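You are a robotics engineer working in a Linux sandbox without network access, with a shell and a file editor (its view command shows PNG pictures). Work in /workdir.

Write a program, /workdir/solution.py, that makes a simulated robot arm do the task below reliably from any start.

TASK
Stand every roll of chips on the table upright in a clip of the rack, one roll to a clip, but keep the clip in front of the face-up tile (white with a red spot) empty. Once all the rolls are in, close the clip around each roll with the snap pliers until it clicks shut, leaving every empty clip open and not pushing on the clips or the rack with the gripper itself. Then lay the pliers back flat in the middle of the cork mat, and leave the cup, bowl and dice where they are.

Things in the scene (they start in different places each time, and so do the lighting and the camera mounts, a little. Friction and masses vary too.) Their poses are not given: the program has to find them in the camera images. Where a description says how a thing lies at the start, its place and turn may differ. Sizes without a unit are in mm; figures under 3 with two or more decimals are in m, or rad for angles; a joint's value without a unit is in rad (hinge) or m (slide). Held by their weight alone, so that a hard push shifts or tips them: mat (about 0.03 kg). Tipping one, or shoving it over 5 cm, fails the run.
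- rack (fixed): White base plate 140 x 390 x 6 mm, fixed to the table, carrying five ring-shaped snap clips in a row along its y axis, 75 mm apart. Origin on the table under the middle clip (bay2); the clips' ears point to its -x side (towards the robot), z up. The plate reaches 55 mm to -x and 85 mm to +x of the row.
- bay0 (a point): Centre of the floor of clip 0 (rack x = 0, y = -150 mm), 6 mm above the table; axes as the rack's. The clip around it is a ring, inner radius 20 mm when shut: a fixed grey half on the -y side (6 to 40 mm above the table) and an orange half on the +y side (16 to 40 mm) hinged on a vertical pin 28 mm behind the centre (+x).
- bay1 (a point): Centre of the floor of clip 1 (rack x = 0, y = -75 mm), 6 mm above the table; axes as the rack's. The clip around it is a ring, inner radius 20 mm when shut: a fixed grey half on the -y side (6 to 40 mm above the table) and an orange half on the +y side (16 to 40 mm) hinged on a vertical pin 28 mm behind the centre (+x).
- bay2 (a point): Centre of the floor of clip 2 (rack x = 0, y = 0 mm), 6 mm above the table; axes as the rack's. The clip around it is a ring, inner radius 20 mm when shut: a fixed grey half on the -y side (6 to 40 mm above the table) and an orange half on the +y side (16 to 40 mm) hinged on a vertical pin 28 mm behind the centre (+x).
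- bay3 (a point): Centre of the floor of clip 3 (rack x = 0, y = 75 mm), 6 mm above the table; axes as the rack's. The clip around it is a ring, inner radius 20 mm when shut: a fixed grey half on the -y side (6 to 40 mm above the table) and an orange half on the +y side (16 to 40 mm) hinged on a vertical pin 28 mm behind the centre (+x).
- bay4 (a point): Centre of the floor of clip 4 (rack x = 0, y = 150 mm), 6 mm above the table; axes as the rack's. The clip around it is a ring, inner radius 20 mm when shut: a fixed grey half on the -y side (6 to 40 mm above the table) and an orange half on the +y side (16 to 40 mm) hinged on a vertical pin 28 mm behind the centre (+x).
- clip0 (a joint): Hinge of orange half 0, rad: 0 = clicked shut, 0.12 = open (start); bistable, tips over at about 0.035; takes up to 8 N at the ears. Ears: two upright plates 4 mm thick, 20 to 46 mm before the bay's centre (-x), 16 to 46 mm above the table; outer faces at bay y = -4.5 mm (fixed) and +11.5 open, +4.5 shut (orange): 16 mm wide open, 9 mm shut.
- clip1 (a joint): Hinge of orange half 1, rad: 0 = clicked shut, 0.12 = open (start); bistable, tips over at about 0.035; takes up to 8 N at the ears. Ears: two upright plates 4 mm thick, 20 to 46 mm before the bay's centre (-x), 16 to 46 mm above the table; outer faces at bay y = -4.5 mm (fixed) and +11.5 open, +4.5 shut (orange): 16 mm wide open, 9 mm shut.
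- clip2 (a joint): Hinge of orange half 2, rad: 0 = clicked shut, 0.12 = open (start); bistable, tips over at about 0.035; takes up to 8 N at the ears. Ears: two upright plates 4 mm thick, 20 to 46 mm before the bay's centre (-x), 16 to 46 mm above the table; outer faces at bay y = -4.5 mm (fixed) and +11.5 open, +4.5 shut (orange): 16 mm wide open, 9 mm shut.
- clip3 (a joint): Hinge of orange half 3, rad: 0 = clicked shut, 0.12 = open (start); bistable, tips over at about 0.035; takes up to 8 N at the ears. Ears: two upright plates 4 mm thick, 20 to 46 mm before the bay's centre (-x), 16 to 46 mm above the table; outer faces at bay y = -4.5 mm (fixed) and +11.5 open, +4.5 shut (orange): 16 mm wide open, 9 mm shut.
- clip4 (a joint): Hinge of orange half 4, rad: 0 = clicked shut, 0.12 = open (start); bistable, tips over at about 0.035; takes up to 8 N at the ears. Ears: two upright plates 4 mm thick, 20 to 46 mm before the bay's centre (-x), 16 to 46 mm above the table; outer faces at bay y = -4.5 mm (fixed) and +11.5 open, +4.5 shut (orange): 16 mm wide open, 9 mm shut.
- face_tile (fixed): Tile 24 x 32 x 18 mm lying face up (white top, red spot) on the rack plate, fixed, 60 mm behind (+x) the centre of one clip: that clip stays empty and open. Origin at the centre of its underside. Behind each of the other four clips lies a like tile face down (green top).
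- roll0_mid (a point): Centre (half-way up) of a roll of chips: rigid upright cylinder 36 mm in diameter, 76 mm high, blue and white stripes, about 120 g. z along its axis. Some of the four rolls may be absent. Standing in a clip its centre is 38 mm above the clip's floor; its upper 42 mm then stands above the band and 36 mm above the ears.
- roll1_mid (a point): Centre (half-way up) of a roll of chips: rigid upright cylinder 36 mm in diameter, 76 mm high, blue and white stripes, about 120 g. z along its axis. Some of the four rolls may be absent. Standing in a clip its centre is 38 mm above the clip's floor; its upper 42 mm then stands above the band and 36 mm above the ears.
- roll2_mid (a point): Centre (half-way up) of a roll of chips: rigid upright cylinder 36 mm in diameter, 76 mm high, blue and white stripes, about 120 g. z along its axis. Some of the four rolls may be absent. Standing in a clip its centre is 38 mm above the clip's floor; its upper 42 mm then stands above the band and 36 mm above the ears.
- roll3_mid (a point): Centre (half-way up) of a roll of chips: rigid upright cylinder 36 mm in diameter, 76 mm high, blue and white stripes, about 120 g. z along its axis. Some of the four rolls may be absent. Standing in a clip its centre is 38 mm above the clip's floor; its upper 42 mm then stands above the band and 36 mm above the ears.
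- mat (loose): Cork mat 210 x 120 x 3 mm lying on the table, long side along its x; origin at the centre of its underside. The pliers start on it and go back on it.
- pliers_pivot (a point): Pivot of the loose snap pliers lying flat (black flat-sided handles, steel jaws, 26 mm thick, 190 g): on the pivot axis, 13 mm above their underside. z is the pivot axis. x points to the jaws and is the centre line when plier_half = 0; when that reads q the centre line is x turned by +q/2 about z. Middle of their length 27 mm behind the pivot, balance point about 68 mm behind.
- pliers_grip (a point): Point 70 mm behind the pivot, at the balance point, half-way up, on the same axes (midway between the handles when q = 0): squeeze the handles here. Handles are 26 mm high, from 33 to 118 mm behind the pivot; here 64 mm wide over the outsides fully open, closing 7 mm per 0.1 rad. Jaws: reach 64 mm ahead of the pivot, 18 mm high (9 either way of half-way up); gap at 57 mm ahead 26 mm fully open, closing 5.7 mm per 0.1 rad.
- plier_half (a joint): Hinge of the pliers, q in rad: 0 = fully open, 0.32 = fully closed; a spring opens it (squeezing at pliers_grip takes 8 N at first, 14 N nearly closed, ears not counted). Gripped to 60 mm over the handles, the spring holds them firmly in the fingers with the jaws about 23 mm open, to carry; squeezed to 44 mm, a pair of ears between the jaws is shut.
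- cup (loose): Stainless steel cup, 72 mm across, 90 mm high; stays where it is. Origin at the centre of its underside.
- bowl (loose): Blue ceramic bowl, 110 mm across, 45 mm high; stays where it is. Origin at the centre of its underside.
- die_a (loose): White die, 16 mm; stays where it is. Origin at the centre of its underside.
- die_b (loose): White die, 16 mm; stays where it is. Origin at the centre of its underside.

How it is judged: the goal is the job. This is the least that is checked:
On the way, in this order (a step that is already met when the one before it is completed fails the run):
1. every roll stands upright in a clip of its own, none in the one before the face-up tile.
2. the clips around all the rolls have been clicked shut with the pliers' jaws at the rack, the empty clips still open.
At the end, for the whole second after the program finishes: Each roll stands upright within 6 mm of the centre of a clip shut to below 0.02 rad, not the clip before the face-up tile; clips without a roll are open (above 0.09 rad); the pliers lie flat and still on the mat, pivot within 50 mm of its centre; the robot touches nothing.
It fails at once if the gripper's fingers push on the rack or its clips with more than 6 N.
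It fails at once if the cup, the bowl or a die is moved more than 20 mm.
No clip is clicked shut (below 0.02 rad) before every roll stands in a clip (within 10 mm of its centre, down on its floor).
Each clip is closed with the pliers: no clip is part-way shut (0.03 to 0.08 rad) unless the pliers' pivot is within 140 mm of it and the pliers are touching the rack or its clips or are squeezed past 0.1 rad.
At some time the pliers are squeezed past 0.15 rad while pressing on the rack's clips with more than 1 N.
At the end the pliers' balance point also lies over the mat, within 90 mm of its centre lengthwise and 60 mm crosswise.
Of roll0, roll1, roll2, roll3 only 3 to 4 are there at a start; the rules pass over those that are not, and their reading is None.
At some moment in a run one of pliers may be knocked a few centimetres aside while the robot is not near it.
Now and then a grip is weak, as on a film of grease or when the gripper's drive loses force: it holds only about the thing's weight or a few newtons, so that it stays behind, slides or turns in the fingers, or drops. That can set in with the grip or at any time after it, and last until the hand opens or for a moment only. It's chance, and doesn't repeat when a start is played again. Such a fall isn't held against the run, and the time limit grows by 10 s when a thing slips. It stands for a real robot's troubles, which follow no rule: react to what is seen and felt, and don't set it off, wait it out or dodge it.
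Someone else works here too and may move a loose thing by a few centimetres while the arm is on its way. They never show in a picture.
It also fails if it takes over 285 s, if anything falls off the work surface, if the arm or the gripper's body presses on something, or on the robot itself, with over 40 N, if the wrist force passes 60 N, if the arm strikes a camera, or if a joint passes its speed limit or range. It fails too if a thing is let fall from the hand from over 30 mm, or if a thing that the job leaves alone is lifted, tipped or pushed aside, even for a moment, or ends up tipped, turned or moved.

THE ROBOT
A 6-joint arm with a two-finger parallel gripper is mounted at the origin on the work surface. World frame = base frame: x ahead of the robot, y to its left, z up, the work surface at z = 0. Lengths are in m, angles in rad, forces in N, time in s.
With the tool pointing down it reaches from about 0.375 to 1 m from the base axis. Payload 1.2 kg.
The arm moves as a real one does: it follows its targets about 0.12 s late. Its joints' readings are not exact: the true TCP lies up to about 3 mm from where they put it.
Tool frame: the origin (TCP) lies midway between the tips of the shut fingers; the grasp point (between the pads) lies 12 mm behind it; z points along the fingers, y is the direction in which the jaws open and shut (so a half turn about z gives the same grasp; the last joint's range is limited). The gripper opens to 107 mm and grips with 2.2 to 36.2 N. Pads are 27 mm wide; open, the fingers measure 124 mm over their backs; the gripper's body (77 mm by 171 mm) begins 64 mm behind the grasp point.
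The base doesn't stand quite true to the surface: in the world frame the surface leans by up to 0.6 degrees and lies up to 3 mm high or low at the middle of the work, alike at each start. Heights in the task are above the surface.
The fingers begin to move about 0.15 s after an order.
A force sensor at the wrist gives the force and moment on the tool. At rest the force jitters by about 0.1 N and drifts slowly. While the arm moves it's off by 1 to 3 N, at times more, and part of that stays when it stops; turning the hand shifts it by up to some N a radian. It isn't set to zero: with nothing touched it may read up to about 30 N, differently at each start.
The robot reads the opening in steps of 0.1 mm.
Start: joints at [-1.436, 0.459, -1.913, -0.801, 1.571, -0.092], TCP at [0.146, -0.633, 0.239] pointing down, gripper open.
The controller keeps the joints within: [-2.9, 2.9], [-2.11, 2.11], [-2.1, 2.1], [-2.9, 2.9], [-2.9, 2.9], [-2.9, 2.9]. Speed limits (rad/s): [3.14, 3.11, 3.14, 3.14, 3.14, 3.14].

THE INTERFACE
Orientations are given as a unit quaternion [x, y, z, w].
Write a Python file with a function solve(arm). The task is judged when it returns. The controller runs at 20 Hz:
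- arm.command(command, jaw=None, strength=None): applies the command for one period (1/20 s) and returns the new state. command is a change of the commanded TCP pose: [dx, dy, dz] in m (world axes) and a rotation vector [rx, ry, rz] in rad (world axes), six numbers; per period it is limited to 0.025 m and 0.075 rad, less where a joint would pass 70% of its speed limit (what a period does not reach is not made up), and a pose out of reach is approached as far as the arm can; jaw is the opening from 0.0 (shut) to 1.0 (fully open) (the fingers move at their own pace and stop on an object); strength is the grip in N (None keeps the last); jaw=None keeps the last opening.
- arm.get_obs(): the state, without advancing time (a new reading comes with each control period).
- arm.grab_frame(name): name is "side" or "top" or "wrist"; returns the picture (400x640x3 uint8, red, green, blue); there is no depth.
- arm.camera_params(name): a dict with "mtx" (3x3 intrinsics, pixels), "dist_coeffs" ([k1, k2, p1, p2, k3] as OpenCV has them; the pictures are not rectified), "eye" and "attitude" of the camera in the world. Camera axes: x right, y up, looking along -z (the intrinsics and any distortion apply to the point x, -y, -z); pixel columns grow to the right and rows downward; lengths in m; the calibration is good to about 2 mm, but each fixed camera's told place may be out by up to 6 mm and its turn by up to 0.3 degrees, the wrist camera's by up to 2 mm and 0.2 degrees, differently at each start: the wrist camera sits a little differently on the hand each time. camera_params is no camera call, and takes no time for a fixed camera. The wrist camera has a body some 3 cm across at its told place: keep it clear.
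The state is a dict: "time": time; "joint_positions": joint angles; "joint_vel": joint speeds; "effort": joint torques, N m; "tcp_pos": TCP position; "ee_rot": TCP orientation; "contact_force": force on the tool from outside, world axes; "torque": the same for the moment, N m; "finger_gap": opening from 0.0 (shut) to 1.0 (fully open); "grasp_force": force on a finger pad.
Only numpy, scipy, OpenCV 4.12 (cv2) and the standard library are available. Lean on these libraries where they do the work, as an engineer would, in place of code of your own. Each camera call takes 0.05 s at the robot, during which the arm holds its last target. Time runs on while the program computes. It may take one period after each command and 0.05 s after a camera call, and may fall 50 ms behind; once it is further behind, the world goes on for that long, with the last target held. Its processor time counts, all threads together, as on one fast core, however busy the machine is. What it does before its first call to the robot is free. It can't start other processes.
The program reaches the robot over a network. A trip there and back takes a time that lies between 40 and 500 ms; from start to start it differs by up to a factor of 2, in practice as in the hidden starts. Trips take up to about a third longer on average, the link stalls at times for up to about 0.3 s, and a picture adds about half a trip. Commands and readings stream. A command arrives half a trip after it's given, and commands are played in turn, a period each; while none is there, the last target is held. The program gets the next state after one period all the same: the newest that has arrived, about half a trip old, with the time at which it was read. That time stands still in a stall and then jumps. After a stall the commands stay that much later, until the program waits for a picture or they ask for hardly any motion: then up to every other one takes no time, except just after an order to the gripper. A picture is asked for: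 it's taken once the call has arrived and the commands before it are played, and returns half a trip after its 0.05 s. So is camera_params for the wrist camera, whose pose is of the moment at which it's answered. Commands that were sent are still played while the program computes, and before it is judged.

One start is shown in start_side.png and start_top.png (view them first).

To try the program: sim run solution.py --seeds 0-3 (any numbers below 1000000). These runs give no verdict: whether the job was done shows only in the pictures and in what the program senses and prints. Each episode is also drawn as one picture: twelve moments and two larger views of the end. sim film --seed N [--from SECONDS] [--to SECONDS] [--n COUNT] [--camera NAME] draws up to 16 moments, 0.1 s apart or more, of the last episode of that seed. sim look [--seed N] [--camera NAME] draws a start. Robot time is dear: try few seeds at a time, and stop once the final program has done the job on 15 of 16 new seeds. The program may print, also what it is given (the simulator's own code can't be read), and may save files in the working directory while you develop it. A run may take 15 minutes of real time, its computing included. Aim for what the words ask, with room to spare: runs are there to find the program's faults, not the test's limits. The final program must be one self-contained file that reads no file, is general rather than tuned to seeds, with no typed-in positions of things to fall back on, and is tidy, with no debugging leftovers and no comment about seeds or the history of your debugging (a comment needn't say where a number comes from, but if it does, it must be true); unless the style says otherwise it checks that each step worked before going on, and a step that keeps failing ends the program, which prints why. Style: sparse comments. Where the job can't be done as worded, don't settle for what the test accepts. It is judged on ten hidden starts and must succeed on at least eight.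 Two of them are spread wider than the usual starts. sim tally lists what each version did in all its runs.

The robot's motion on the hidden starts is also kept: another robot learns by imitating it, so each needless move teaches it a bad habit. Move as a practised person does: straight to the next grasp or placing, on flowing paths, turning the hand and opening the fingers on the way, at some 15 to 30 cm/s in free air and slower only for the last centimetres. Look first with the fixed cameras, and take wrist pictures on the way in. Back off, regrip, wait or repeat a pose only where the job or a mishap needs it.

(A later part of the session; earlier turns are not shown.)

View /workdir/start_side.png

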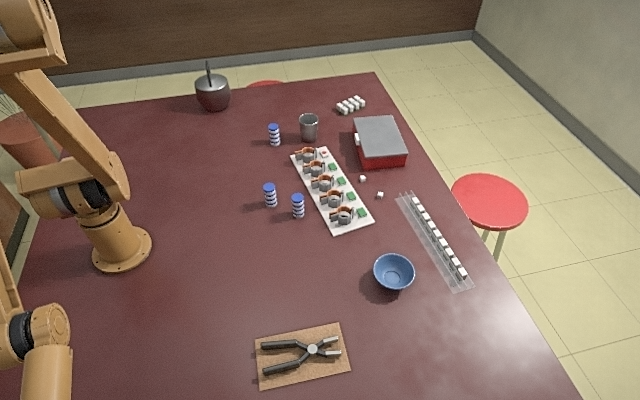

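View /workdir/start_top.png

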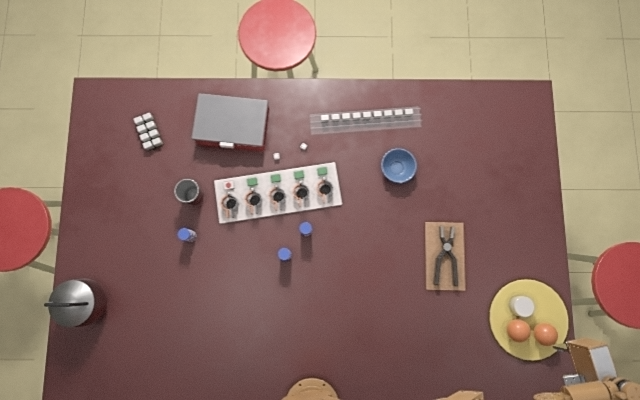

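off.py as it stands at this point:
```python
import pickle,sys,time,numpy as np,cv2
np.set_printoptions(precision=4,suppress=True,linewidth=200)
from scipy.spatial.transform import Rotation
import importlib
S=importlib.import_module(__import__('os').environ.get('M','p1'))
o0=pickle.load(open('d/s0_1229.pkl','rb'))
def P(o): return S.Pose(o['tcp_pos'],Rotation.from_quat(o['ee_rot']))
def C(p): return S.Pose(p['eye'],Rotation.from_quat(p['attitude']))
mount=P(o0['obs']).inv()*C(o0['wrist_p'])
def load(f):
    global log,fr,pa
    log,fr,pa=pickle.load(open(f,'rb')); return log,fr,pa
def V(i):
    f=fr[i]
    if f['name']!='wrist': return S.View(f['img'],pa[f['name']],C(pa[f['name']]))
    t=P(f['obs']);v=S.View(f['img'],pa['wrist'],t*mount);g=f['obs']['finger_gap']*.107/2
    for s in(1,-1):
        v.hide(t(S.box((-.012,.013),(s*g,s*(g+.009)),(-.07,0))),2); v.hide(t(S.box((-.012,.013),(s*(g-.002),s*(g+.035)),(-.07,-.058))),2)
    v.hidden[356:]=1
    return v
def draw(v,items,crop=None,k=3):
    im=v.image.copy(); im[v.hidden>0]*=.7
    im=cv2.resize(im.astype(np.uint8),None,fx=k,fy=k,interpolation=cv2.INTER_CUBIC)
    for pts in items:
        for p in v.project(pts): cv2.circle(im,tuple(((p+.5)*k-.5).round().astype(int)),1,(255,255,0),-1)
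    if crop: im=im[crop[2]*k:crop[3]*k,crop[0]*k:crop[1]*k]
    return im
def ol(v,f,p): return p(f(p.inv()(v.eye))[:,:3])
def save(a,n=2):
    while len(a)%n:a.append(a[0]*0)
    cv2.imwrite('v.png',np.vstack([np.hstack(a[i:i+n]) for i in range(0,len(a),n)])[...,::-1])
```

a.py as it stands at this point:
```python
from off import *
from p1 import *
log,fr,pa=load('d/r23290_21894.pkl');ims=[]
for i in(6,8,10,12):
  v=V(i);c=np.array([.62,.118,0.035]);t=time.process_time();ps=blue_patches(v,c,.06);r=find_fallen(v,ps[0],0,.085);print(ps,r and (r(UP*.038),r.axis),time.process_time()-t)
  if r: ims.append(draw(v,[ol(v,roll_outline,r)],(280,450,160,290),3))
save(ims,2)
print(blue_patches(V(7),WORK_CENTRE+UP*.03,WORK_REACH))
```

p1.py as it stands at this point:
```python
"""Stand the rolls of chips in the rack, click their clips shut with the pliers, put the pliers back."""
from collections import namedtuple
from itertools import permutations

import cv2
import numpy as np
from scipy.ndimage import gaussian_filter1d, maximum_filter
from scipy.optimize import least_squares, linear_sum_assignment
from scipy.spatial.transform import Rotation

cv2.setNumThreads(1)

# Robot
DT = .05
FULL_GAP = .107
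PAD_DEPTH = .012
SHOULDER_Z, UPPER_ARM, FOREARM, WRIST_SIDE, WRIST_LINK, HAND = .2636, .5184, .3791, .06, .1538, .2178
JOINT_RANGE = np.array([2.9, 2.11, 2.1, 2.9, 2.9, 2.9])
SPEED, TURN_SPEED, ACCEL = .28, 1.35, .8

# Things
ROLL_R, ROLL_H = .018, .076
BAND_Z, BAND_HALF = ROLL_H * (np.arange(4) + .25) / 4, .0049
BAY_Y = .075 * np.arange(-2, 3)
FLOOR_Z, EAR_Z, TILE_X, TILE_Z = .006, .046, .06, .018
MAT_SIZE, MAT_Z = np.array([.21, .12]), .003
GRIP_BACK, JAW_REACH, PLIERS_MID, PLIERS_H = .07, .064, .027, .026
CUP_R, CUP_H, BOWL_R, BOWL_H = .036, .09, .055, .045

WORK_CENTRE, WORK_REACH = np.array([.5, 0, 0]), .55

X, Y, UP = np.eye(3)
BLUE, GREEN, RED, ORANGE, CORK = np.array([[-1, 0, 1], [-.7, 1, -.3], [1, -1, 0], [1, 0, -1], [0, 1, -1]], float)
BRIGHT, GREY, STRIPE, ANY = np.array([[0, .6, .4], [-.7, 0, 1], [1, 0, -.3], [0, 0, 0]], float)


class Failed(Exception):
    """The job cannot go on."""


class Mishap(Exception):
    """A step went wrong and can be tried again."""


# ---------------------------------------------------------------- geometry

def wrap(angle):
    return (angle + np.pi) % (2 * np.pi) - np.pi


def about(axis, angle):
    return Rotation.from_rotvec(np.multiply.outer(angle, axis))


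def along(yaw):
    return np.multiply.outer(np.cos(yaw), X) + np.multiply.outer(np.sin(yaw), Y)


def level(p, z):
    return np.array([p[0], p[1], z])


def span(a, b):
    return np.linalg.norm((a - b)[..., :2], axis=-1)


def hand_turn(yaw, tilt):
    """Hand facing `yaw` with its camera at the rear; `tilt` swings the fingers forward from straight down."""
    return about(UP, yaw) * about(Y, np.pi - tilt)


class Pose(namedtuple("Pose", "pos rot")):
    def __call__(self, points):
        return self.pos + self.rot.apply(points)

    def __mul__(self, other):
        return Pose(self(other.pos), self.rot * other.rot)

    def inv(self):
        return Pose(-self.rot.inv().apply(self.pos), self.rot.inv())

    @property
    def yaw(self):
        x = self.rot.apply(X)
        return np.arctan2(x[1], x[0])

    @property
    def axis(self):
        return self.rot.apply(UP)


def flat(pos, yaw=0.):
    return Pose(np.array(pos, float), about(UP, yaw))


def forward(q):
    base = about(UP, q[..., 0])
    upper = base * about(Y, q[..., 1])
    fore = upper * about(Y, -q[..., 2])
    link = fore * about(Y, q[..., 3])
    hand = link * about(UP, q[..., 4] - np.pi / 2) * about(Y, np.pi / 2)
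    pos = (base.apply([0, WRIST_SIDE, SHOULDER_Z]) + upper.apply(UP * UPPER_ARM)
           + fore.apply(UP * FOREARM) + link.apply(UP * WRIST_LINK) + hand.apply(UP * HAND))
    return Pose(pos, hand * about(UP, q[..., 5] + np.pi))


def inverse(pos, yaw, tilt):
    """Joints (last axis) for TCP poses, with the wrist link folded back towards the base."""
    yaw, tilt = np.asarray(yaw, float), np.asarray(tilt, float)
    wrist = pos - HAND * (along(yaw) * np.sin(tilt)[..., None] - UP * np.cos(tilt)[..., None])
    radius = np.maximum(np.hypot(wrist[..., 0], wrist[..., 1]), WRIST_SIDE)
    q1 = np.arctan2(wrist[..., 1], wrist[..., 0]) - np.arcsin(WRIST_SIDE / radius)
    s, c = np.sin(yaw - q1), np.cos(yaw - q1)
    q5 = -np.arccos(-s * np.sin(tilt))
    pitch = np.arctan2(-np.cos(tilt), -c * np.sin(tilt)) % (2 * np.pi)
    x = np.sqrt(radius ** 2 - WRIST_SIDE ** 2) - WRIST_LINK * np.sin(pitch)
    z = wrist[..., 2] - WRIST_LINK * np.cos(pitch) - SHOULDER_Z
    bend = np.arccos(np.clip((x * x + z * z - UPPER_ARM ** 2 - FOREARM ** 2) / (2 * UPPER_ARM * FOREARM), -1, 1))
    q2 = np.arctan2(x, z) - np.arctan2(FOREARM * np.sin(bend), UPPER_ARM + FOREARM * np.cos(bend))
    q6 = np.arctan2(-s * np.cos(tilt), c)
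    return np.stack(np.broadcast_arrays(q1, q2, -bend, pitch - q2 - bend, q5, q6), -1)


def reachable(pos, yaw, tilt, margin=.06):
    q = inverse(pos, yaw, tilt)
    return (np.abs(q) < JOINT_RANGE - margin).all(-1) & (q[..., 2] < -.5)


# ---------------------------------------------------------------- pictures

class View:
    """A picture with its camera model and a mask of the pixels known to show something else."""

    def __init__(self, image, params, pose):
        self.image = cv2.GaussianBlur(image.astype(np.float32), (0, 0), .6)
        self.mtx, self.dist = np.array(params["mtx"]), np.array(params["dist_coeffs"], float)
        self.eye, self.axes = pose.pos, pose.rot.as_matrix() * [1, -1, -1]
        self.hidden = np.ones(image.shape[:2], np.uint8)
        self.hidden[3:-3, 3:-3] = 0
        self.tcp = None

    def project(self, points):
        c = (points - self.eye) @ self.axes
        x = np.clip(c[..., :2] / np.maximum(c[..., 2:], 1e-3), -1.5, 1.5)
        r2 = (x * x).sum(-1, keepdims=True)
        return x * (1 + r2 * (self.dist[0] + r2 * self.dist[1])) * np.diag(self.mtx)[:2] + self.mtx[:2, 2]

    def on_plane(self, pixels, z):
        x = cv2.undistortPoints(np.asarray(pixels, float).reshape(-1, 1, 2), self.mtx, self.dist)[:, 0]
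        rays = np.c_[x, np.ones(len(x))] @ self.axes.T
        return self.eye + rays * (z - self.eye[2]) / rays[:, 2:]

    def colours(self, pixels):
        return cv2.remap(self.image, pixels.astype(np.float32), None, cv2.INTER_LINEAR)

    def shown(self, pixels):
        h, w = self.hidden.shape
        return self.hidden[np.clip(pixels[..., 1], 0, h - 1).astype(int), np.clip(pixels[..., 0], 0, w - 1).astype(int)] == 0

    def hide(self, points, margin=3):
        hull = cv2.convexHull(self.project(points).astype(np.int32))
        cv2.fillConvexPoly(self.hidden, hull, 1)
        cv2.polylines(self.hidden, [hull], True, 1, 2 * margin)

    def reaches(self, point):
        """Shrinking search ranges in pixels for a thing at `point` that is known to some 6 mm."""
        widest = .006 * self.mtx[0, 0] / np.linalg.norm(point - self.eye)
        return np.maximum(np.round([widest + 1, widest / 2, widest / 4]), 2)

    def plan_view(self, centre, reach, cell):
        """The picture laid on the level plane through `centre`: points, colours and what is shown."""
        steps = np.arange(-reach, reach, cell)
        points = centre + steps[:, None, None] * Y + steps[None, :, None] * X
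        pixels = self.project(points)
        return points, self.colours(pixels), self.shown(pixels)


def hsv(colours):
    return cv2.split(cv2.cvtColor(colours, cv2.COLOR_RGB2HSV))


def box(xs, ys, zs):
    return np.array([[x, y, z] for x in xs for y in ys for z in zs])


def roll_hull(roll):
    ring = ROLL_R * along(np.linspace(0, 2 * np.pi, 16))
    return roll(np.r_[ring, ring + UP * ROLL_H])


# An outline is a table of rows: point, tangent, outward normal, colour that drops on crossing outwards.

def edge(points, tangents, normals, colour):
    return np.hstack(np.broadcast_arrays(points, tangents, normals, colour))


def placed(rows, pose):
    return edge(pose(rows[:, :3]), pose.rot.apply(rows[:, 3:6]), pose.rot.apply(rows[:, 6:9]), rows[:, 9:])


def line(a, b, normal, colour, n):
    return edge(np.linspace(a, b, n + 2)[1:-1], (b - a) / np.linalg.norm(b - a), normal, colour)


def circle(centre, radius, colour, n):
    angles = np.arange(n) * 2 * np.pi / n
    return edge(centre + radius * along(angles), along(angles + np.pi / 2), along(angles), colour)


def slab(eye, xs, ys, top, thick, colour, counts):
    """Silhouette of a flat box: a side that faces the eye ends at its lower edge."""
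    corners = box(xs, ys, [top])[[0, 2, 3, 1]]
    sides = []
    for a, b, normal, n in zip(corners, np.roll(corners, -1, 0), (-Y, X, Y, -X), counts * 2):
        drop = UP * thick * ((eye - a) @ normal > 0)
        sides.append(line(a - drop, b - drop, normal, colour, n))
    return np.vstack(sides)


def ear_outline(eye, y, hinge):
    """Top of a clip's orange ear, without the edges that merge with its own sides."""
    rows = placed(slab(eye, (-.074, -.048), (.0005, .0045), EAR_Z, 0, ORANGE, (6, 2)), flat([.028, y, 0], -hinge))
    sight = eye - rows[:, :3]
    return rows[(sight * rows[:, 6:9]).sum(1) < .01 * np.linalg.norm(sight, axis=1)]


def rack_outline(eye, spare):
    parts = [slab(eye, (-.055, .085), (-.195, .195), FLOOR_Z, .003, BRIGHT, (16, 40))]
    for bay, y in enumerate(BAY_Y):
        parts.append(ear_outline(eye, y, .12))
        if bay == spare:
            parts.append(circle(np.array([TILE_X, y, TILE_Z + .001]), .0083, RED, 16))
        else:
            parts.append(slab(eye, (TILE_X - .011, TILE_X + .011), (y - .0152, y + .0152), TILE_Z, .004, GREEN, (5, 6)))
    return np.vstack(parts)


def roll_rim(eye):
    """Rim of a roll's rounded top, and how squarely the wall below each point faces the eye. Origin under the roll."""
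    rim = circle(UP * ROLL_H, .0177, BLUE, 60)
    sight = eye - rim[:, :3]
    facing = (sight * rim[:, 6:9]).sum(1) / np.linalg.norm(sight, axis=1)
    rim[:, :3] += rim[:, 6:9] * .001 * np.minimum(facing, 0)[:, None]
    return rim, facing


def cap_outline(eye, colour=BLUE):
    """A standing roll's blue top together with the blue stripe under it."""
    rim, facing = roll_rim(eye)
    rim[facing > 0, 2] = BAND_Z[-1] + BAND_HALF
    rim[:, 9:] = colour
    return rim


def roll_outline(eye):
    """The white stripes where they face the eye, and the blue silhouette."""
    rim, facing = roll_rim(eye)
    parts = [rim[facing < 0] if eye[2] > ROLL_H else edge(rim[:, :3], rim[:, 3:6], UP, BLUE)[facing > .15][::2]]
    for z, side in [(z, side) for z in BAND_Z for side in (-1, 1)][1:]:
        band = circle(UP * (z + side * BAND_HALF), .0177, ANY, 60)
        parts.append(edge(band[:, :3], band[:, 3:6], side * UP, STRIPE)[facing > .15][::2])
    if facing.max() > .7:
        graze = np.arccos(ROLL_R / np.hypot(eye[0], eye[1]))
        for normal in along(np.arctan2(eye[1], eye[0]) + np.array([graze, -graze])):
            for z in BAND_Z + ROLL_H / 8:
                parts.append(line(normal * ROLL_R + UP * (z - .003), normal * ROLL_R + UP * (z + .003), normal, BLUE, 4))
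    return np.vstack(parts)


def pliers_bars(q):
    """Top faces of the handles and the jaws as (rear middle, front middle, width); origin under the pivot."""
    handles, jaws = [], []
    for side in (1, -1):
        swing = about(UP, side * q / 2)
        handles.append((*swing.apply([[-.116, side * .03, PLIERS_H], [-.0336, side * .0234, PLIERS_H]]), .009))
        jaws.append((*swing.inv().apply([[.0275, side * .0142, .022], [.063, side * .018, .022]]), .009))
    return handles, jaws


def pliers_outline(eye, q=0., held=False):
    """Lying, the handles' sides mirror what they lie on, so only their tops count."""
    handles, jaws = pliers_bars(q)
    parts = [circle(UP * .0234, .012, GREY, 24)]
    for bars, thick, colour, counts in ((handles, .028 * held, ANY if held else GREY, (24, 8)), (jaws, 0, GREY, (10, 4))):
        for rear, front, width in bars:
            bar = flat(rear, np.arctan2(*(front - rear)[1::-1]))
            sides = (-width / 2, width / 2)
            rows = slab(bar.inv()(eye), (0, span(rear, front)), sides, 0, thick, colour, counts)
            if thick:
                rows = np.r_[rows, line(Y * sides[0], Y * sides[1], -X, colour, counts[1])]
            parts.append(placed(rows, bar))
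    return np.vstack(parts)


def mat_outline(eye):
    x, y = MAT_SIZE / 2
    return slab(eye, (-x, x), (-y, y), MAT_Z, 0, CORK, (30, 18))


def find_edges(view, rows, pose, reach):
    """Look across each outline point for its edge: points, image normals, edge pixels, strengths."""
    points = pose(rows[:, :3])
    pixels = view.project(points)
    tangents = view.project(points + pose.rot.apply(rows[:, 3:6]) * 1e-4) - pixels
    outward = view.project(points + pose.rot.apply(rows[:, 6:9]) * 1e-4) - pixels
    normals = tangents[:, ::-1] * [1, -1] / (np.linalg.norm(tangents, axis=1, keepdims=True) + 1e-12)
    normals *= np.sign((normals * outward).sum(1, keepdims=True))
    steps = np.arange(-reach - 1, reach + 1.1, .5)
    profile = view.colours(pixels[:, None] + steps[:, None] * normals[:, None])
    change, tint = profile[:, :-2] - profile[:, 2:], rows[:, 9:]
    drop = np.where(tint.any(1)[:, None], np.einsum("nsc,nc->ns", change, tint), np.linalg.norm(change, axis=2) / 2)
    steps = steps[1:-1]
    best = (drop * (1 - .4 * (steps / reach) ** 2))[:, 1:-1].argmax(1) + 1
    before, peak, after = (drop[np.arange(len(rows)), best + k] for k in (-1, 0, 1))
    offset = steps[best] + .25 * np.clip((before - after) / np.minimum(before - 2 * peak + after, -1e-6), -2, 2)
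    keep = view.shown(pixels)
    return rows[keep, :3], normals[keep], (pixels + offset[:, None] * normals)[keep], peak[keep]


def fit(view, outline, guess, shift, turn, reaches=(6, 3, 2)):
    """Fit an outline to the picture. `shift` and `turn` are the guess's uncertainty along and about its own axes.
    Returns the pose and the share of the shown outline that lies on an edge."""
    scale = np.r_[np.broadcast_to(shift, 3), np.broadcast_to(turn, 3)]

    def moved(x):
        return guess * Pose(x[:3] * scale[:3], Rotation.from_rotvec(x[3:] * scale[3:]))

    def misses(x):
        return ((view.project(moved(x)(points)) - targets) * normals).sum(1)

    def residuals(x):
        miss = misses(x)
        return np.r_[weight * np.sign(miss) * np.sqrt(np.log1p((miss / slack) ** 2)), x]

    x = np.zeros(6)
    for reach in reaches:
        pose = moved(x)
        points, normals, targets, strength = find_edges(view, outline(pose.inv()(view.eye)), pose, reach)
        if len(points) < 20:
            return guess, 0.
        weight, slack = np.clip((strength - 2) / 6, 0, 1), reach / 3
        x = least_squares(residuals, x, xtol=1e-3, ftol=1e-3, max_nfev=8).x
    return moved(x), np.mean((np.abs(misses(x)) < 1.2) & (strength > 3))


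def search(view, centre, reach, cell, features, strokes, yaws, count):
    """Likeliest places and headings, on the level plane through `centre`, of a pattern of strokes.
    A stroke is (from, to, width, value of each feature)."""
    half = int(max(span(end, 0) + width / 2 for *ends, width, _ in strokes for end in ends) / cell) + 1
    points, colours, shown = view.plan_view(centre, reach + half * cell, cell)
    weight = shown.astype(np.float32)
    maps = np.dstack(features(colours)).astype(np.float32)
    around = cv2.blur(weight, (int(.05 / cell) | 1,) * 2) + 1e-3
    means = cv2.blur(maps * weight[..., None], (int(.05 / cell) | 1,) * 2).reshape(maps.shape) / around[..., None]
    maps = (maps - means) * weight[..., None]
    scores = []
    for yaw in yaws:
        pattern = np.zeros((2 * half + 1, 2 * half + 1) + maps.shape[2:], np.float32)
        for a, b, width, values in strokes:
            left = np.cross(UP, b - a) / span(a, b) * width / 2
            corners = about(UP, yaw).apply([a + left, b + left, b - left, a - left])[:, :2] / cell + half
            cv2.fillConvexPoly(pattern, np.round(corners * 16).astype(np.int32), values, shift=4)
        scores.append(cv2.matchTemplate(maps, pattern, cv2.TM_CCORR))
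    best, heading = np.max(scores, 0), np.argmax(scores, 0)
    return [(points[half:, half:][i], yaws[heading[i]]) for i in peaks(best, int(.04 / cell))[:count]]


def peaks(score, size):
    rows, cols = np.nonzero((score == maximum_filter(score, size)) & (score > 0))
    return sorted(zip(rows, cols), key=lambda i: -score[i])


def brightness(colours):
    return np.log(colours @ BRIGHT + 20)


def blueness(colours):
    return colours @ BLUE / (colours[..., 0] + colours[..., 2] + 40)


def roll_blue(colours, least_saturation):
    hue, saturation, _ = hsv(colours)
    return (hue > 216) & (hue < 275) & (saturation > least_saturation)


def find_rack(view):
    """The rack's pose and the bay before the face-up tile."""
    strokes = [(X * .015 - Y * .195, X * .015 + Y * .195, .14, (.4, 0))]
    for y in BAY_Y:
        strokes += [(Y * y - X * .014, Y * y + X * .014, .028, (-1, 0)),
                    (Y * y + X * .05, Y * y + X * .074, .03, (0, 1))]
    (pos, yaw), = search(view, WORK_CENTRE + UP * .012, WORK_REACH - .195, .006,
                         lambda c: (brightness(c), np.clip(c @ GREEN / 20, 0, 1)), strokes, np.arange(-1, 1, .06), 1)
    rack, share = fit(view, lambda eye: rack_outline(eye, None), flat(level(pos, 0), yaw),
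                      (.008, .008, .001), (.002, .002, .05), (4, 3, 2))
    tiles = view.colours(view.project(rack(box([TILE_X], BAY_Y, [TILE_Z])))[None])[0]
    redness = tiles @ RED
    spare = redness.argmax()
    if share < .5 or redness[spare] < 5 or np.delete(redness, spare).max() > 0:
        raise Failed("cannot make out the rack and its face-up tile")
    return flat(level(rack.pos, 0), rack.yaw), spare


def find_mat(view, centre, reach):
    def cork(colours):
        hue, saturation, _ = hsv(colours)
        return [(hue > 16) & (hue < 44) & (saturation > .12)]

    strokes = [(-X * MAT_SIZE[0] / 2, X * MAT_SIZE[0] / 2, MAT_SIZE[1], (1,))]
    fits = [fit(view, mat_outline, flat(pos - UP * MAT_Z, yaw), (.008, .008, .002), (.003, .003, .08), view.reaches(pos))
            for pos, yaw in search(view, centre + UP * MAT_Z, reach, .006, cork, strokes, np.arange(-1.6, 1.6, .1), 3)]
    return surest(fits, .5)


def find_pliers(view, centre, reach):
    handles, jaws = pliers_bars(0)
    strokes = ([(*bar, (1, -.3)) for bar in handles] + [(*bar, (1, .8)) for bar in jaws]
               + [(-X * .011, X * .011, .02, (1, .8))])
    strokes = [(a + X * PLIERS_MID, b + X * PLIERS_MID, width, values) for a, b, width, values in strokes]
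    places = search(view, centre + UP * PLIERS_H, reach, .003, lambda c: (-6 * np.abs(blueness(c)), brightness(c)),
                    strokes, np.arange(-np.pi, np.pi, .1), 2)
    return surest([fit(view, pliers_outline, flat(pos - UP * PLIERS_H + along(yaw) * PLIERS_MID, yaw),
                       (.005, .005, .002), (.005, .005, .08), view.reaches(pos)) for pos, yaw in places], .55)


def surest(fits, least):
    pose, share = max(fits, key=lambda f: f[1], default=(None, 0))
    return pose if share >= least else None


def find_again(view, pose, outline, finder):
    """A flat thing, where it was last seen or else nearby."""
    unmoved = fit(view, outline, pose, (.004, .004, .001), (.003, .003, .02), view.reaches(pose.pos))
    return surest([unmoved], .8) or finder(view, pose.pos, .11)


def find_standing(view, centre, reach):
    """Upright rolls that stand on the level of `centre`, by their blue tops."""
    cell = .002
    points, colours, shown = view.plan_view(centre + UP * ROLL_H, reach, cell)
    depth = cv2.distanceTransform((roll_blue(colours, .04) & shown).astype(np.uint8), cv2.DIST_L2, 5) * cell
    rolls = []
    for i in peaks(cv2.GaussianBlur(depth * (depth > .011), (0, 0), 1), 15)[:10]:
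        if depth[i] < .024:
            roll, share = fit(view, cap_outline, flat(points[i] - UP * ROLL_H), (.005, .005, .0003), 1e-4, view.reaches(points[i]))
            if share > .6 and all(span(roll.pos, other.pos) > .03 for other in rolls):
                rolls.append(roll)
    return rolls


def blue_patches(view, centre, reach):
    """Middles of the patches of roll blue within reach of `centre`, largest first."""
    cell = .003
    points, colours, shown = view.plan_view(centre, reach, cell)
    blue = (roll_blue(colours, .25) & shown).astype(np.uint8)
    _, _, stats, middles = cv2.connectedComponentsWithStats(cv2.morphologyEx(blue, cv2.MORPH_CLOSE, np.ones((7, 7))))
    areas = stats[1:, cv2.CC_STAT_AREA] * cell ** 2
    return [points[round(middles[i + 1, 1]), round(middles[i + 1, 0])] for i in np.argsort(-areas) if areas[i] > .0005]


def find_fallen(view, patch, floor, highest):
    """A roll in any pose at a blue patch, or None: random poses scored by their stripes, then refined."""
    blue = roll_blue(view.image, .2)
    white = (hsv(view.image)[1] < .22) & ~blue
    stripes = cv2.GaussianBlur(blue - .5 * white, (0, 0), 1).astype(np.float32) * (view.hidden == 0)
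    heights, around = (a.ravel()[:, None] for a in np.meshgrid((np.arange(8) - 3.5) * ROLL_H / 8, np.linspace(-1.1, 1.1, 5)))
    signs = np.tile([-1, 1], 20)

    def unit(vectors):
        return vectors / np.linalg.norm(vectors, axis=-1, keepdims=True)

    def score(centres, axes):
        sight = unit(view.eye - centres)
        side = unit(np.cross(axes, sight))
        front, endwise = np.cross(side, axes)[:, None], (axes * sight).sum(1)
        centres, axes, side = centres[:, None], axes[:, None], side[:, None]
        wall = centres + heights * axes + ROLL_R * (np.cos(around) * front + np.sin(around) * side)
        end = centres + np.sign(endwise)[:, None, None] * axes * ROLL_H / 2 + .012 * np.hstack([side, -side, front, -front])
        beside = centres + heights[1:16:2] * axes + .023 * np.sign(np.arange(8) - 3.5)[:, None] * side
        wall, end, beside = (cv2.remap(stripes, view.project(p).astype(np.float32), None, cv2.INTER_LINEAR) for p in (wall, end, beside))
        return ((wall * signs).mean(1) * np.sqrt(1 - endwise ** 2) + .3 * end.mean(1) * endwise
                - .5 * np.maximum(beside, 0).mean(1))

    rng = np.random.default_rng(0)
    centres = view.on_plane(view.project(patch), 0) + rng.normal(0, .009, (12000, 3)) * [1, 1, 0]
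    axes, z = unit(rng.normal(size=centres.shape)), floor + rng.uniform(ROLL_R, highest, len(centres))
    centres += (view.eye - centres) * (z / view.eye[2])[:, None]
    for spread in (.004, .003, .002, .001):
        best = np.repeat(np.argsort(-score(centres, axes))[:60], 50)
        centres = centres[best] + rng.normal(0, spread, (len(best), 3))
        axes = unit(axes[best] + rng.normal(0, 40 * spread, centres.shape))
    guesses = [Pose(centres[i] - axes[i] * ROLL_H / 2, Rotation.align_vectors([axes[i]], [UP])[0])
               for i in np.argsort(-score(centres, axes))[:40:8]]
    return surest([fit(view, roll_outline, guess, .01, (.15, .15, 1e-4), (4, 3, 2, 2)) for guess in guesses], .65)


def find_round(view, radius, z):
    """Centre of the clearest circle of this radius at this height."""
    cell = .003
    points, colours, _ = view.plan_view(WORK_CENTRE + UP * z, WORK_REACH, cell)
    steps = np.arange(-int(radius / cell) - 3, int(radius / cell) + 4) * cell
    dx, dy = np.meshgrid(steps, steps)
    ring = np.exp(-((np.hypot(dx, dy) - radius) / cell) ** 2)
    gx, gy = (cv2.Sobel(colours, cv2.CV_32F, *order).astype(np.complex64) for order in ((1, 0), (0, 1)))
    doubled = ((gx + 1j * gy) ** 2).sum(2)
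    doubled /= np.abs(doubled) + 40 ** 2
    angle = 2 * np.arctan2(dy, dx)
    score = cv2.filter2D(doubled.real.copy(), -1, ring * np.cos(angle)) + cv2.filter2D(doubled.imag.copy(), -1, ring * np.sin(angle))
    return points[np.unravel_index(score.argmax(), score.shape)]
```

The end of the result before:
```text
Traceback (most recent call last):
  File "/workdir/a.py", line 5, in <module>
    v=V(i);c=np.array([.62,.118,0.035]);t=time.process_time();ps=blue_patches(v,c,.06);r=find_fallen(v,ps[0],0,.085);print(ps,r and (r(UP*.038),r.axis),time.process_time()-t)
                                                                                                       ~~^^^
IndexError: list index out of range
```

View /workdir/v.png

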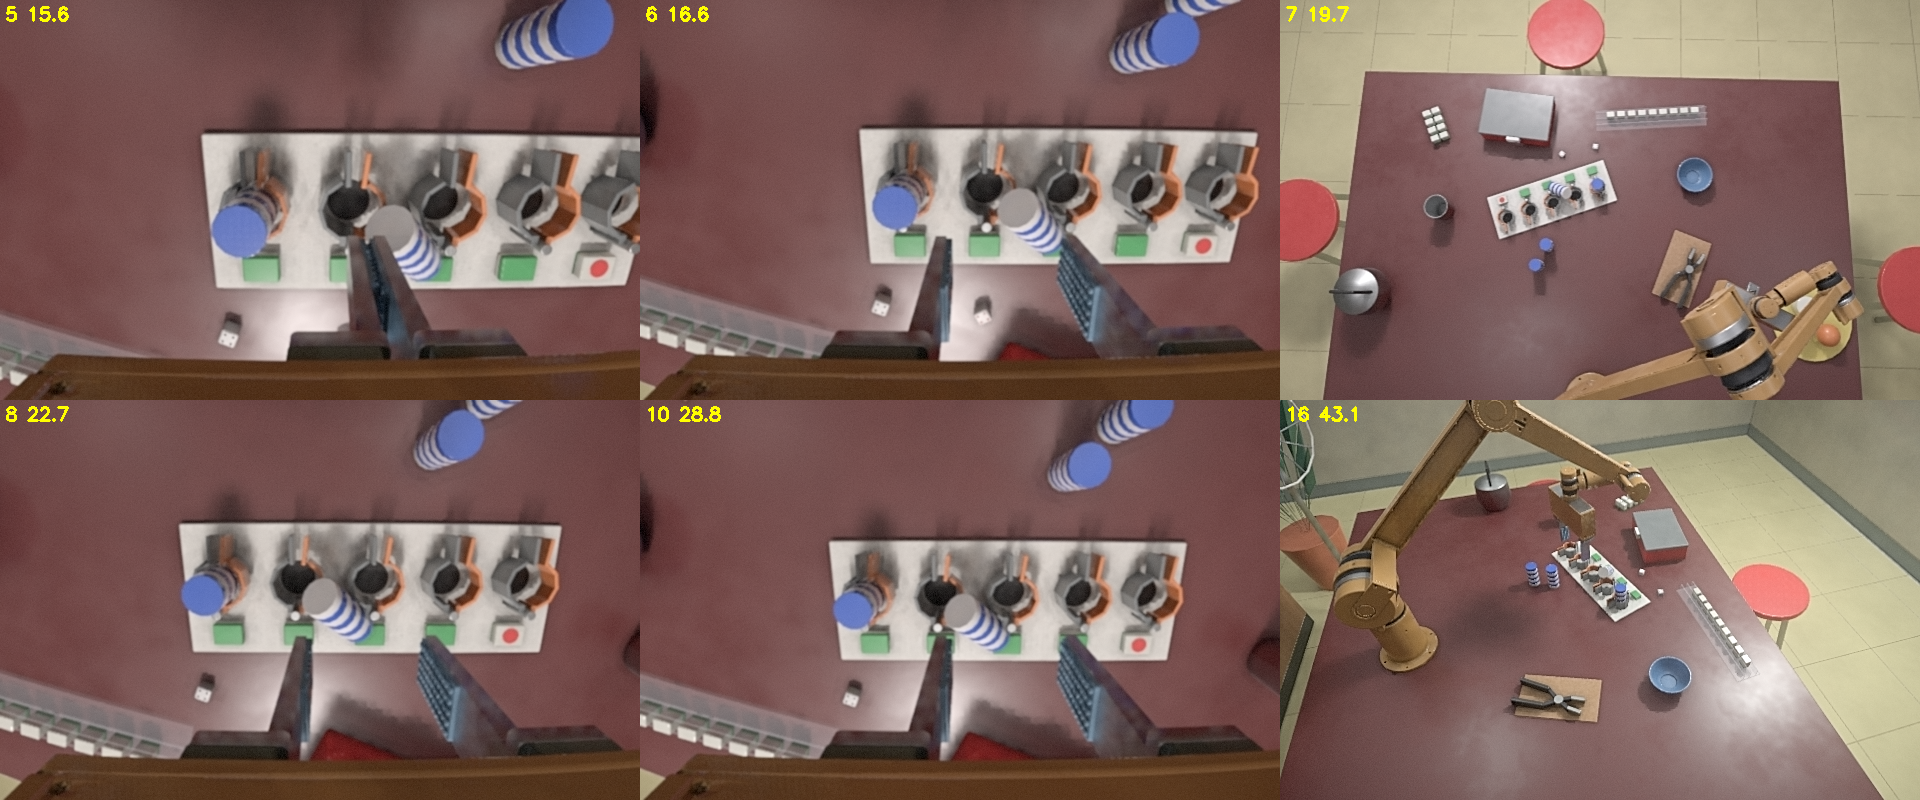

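```bash
cd /workdir; cat > a.py <<'E'
from off import *
from p1 import *
log,fr,pa=load('d/r23290_21894.pkl');ims=[]
for i in(6,8,7):
  v=V(i);c=np.array([.62,.118,0.035]);p,col,sh=v.plan_view(c,.06,.003);h,s,_=hsv(col)
  print(h[20,12:28].round(),s[20,12:28].round(2))
  ims.append(cv2.resize(np.hstack([col,np.dstack([roll_blue(col,.25)*255,roll_blue(col,.1)*255,sh*100])]).astype(np.uint8),None,fx=6,fy=6,interpolation=0))
save(ims,3)
E
python3 a.py
```

View /workdir/v.png

```text
[ 24.  20.  25. 359. 287. 259. 252. 248. 242. 236. 231. 229. 229. 232. 246. 243.] [0.05 0.04 0.05 0.03 0.06 0.13 0.11 0.09 0.1  0.13 0.24 0.4  0.43 0.23 0.08 0.1 ]
[ 21.  24.  26.  14. 329. 311. 287. 254. 239. 237. 237. 245. 265. 273. 241. 232.] [0.06 0.06 0.05 0.07 0.08 0.06 0.06 0.1  0.13 0.13 0.12 0.07 0.04 0.04 0.09 0.28]
[336. 313. 280. 263. 254. 247. 243. 240. 237. 236. 236. 235. 235. 235. 236. 238.] [0.03 0.03 0.06 0.09 0.09 0.11 0.12 0.12 0.13 0.13 0.13 0.13 0.14 0.15 0.14 0.11]
```

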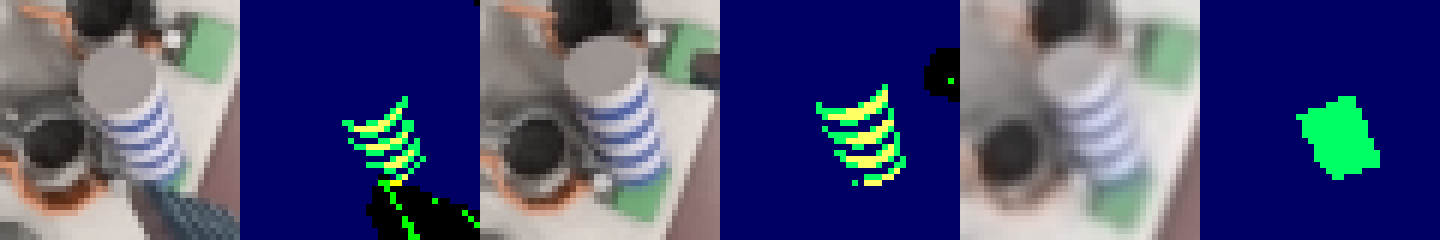

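```bash
cd /workdir; sed -i 's/roll_blue(colours, .25) & shown/roll_blue(colours, .09) \& shown/' p1.py
cat > a.py <<'E'
from off import *
from p1 import *
log,fr,pa=load('d/r23290_21894.pkl');ims=[]
for i in(6,8,10,12):
  v=V(i);c=np.array([.62,.118,0.035]);t=time.process_time();ps=blue_patches(v,c,.06);r=find_fallen(v,ps[0],0,.085);print(ps,r and (r(UP*.038),r.axis),time.process_time()-t)
  if r: ims.append(draw(v,[ol(v,roll_outline,r)],(280,450,160,290),3))
save(ims,2)
print(blue_patches(V(7),WORK_CENTRE+UP*.03,WORK_REACH))
E
python3 a.py
```

View /workdir/v.png

```text
[array([0.632, 0.127, 0.035])] (array([0.629 , 0.1193, 0.0267]), array([ 0.3883,  0.7045, -0.594 ])) 0.27041200499999984
[array([0.632, 0.124, 0.035])] (array([0.6335, 0.1187, 0.017 ]), array([ 0.3849,  0.7242, -0.5722])) 0.2618489709999998
[array([0.632, 0.124, 0.035])] (array([0.6341, 0.1188, 0.0185]), array([ 0.3867,  0.7199, -0.5764])) 0.22394888600000007
[array([0.632, 0.127, 0.035])] (array([0.6347, 0.1191, 0.019 ]), array([ 0.3799,  0.7197, -0.5811])) 0.2757249159999997
[array([ 0.685, -0.31 ,  0.03 ]), array([ 0.649, -0.004,  0.03 ]), array([0.454, 0.149, 0.03 ]), array([0.391, 0.179, 0.03 ]), array([0.628, 0.125, 0.03 ])]
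```

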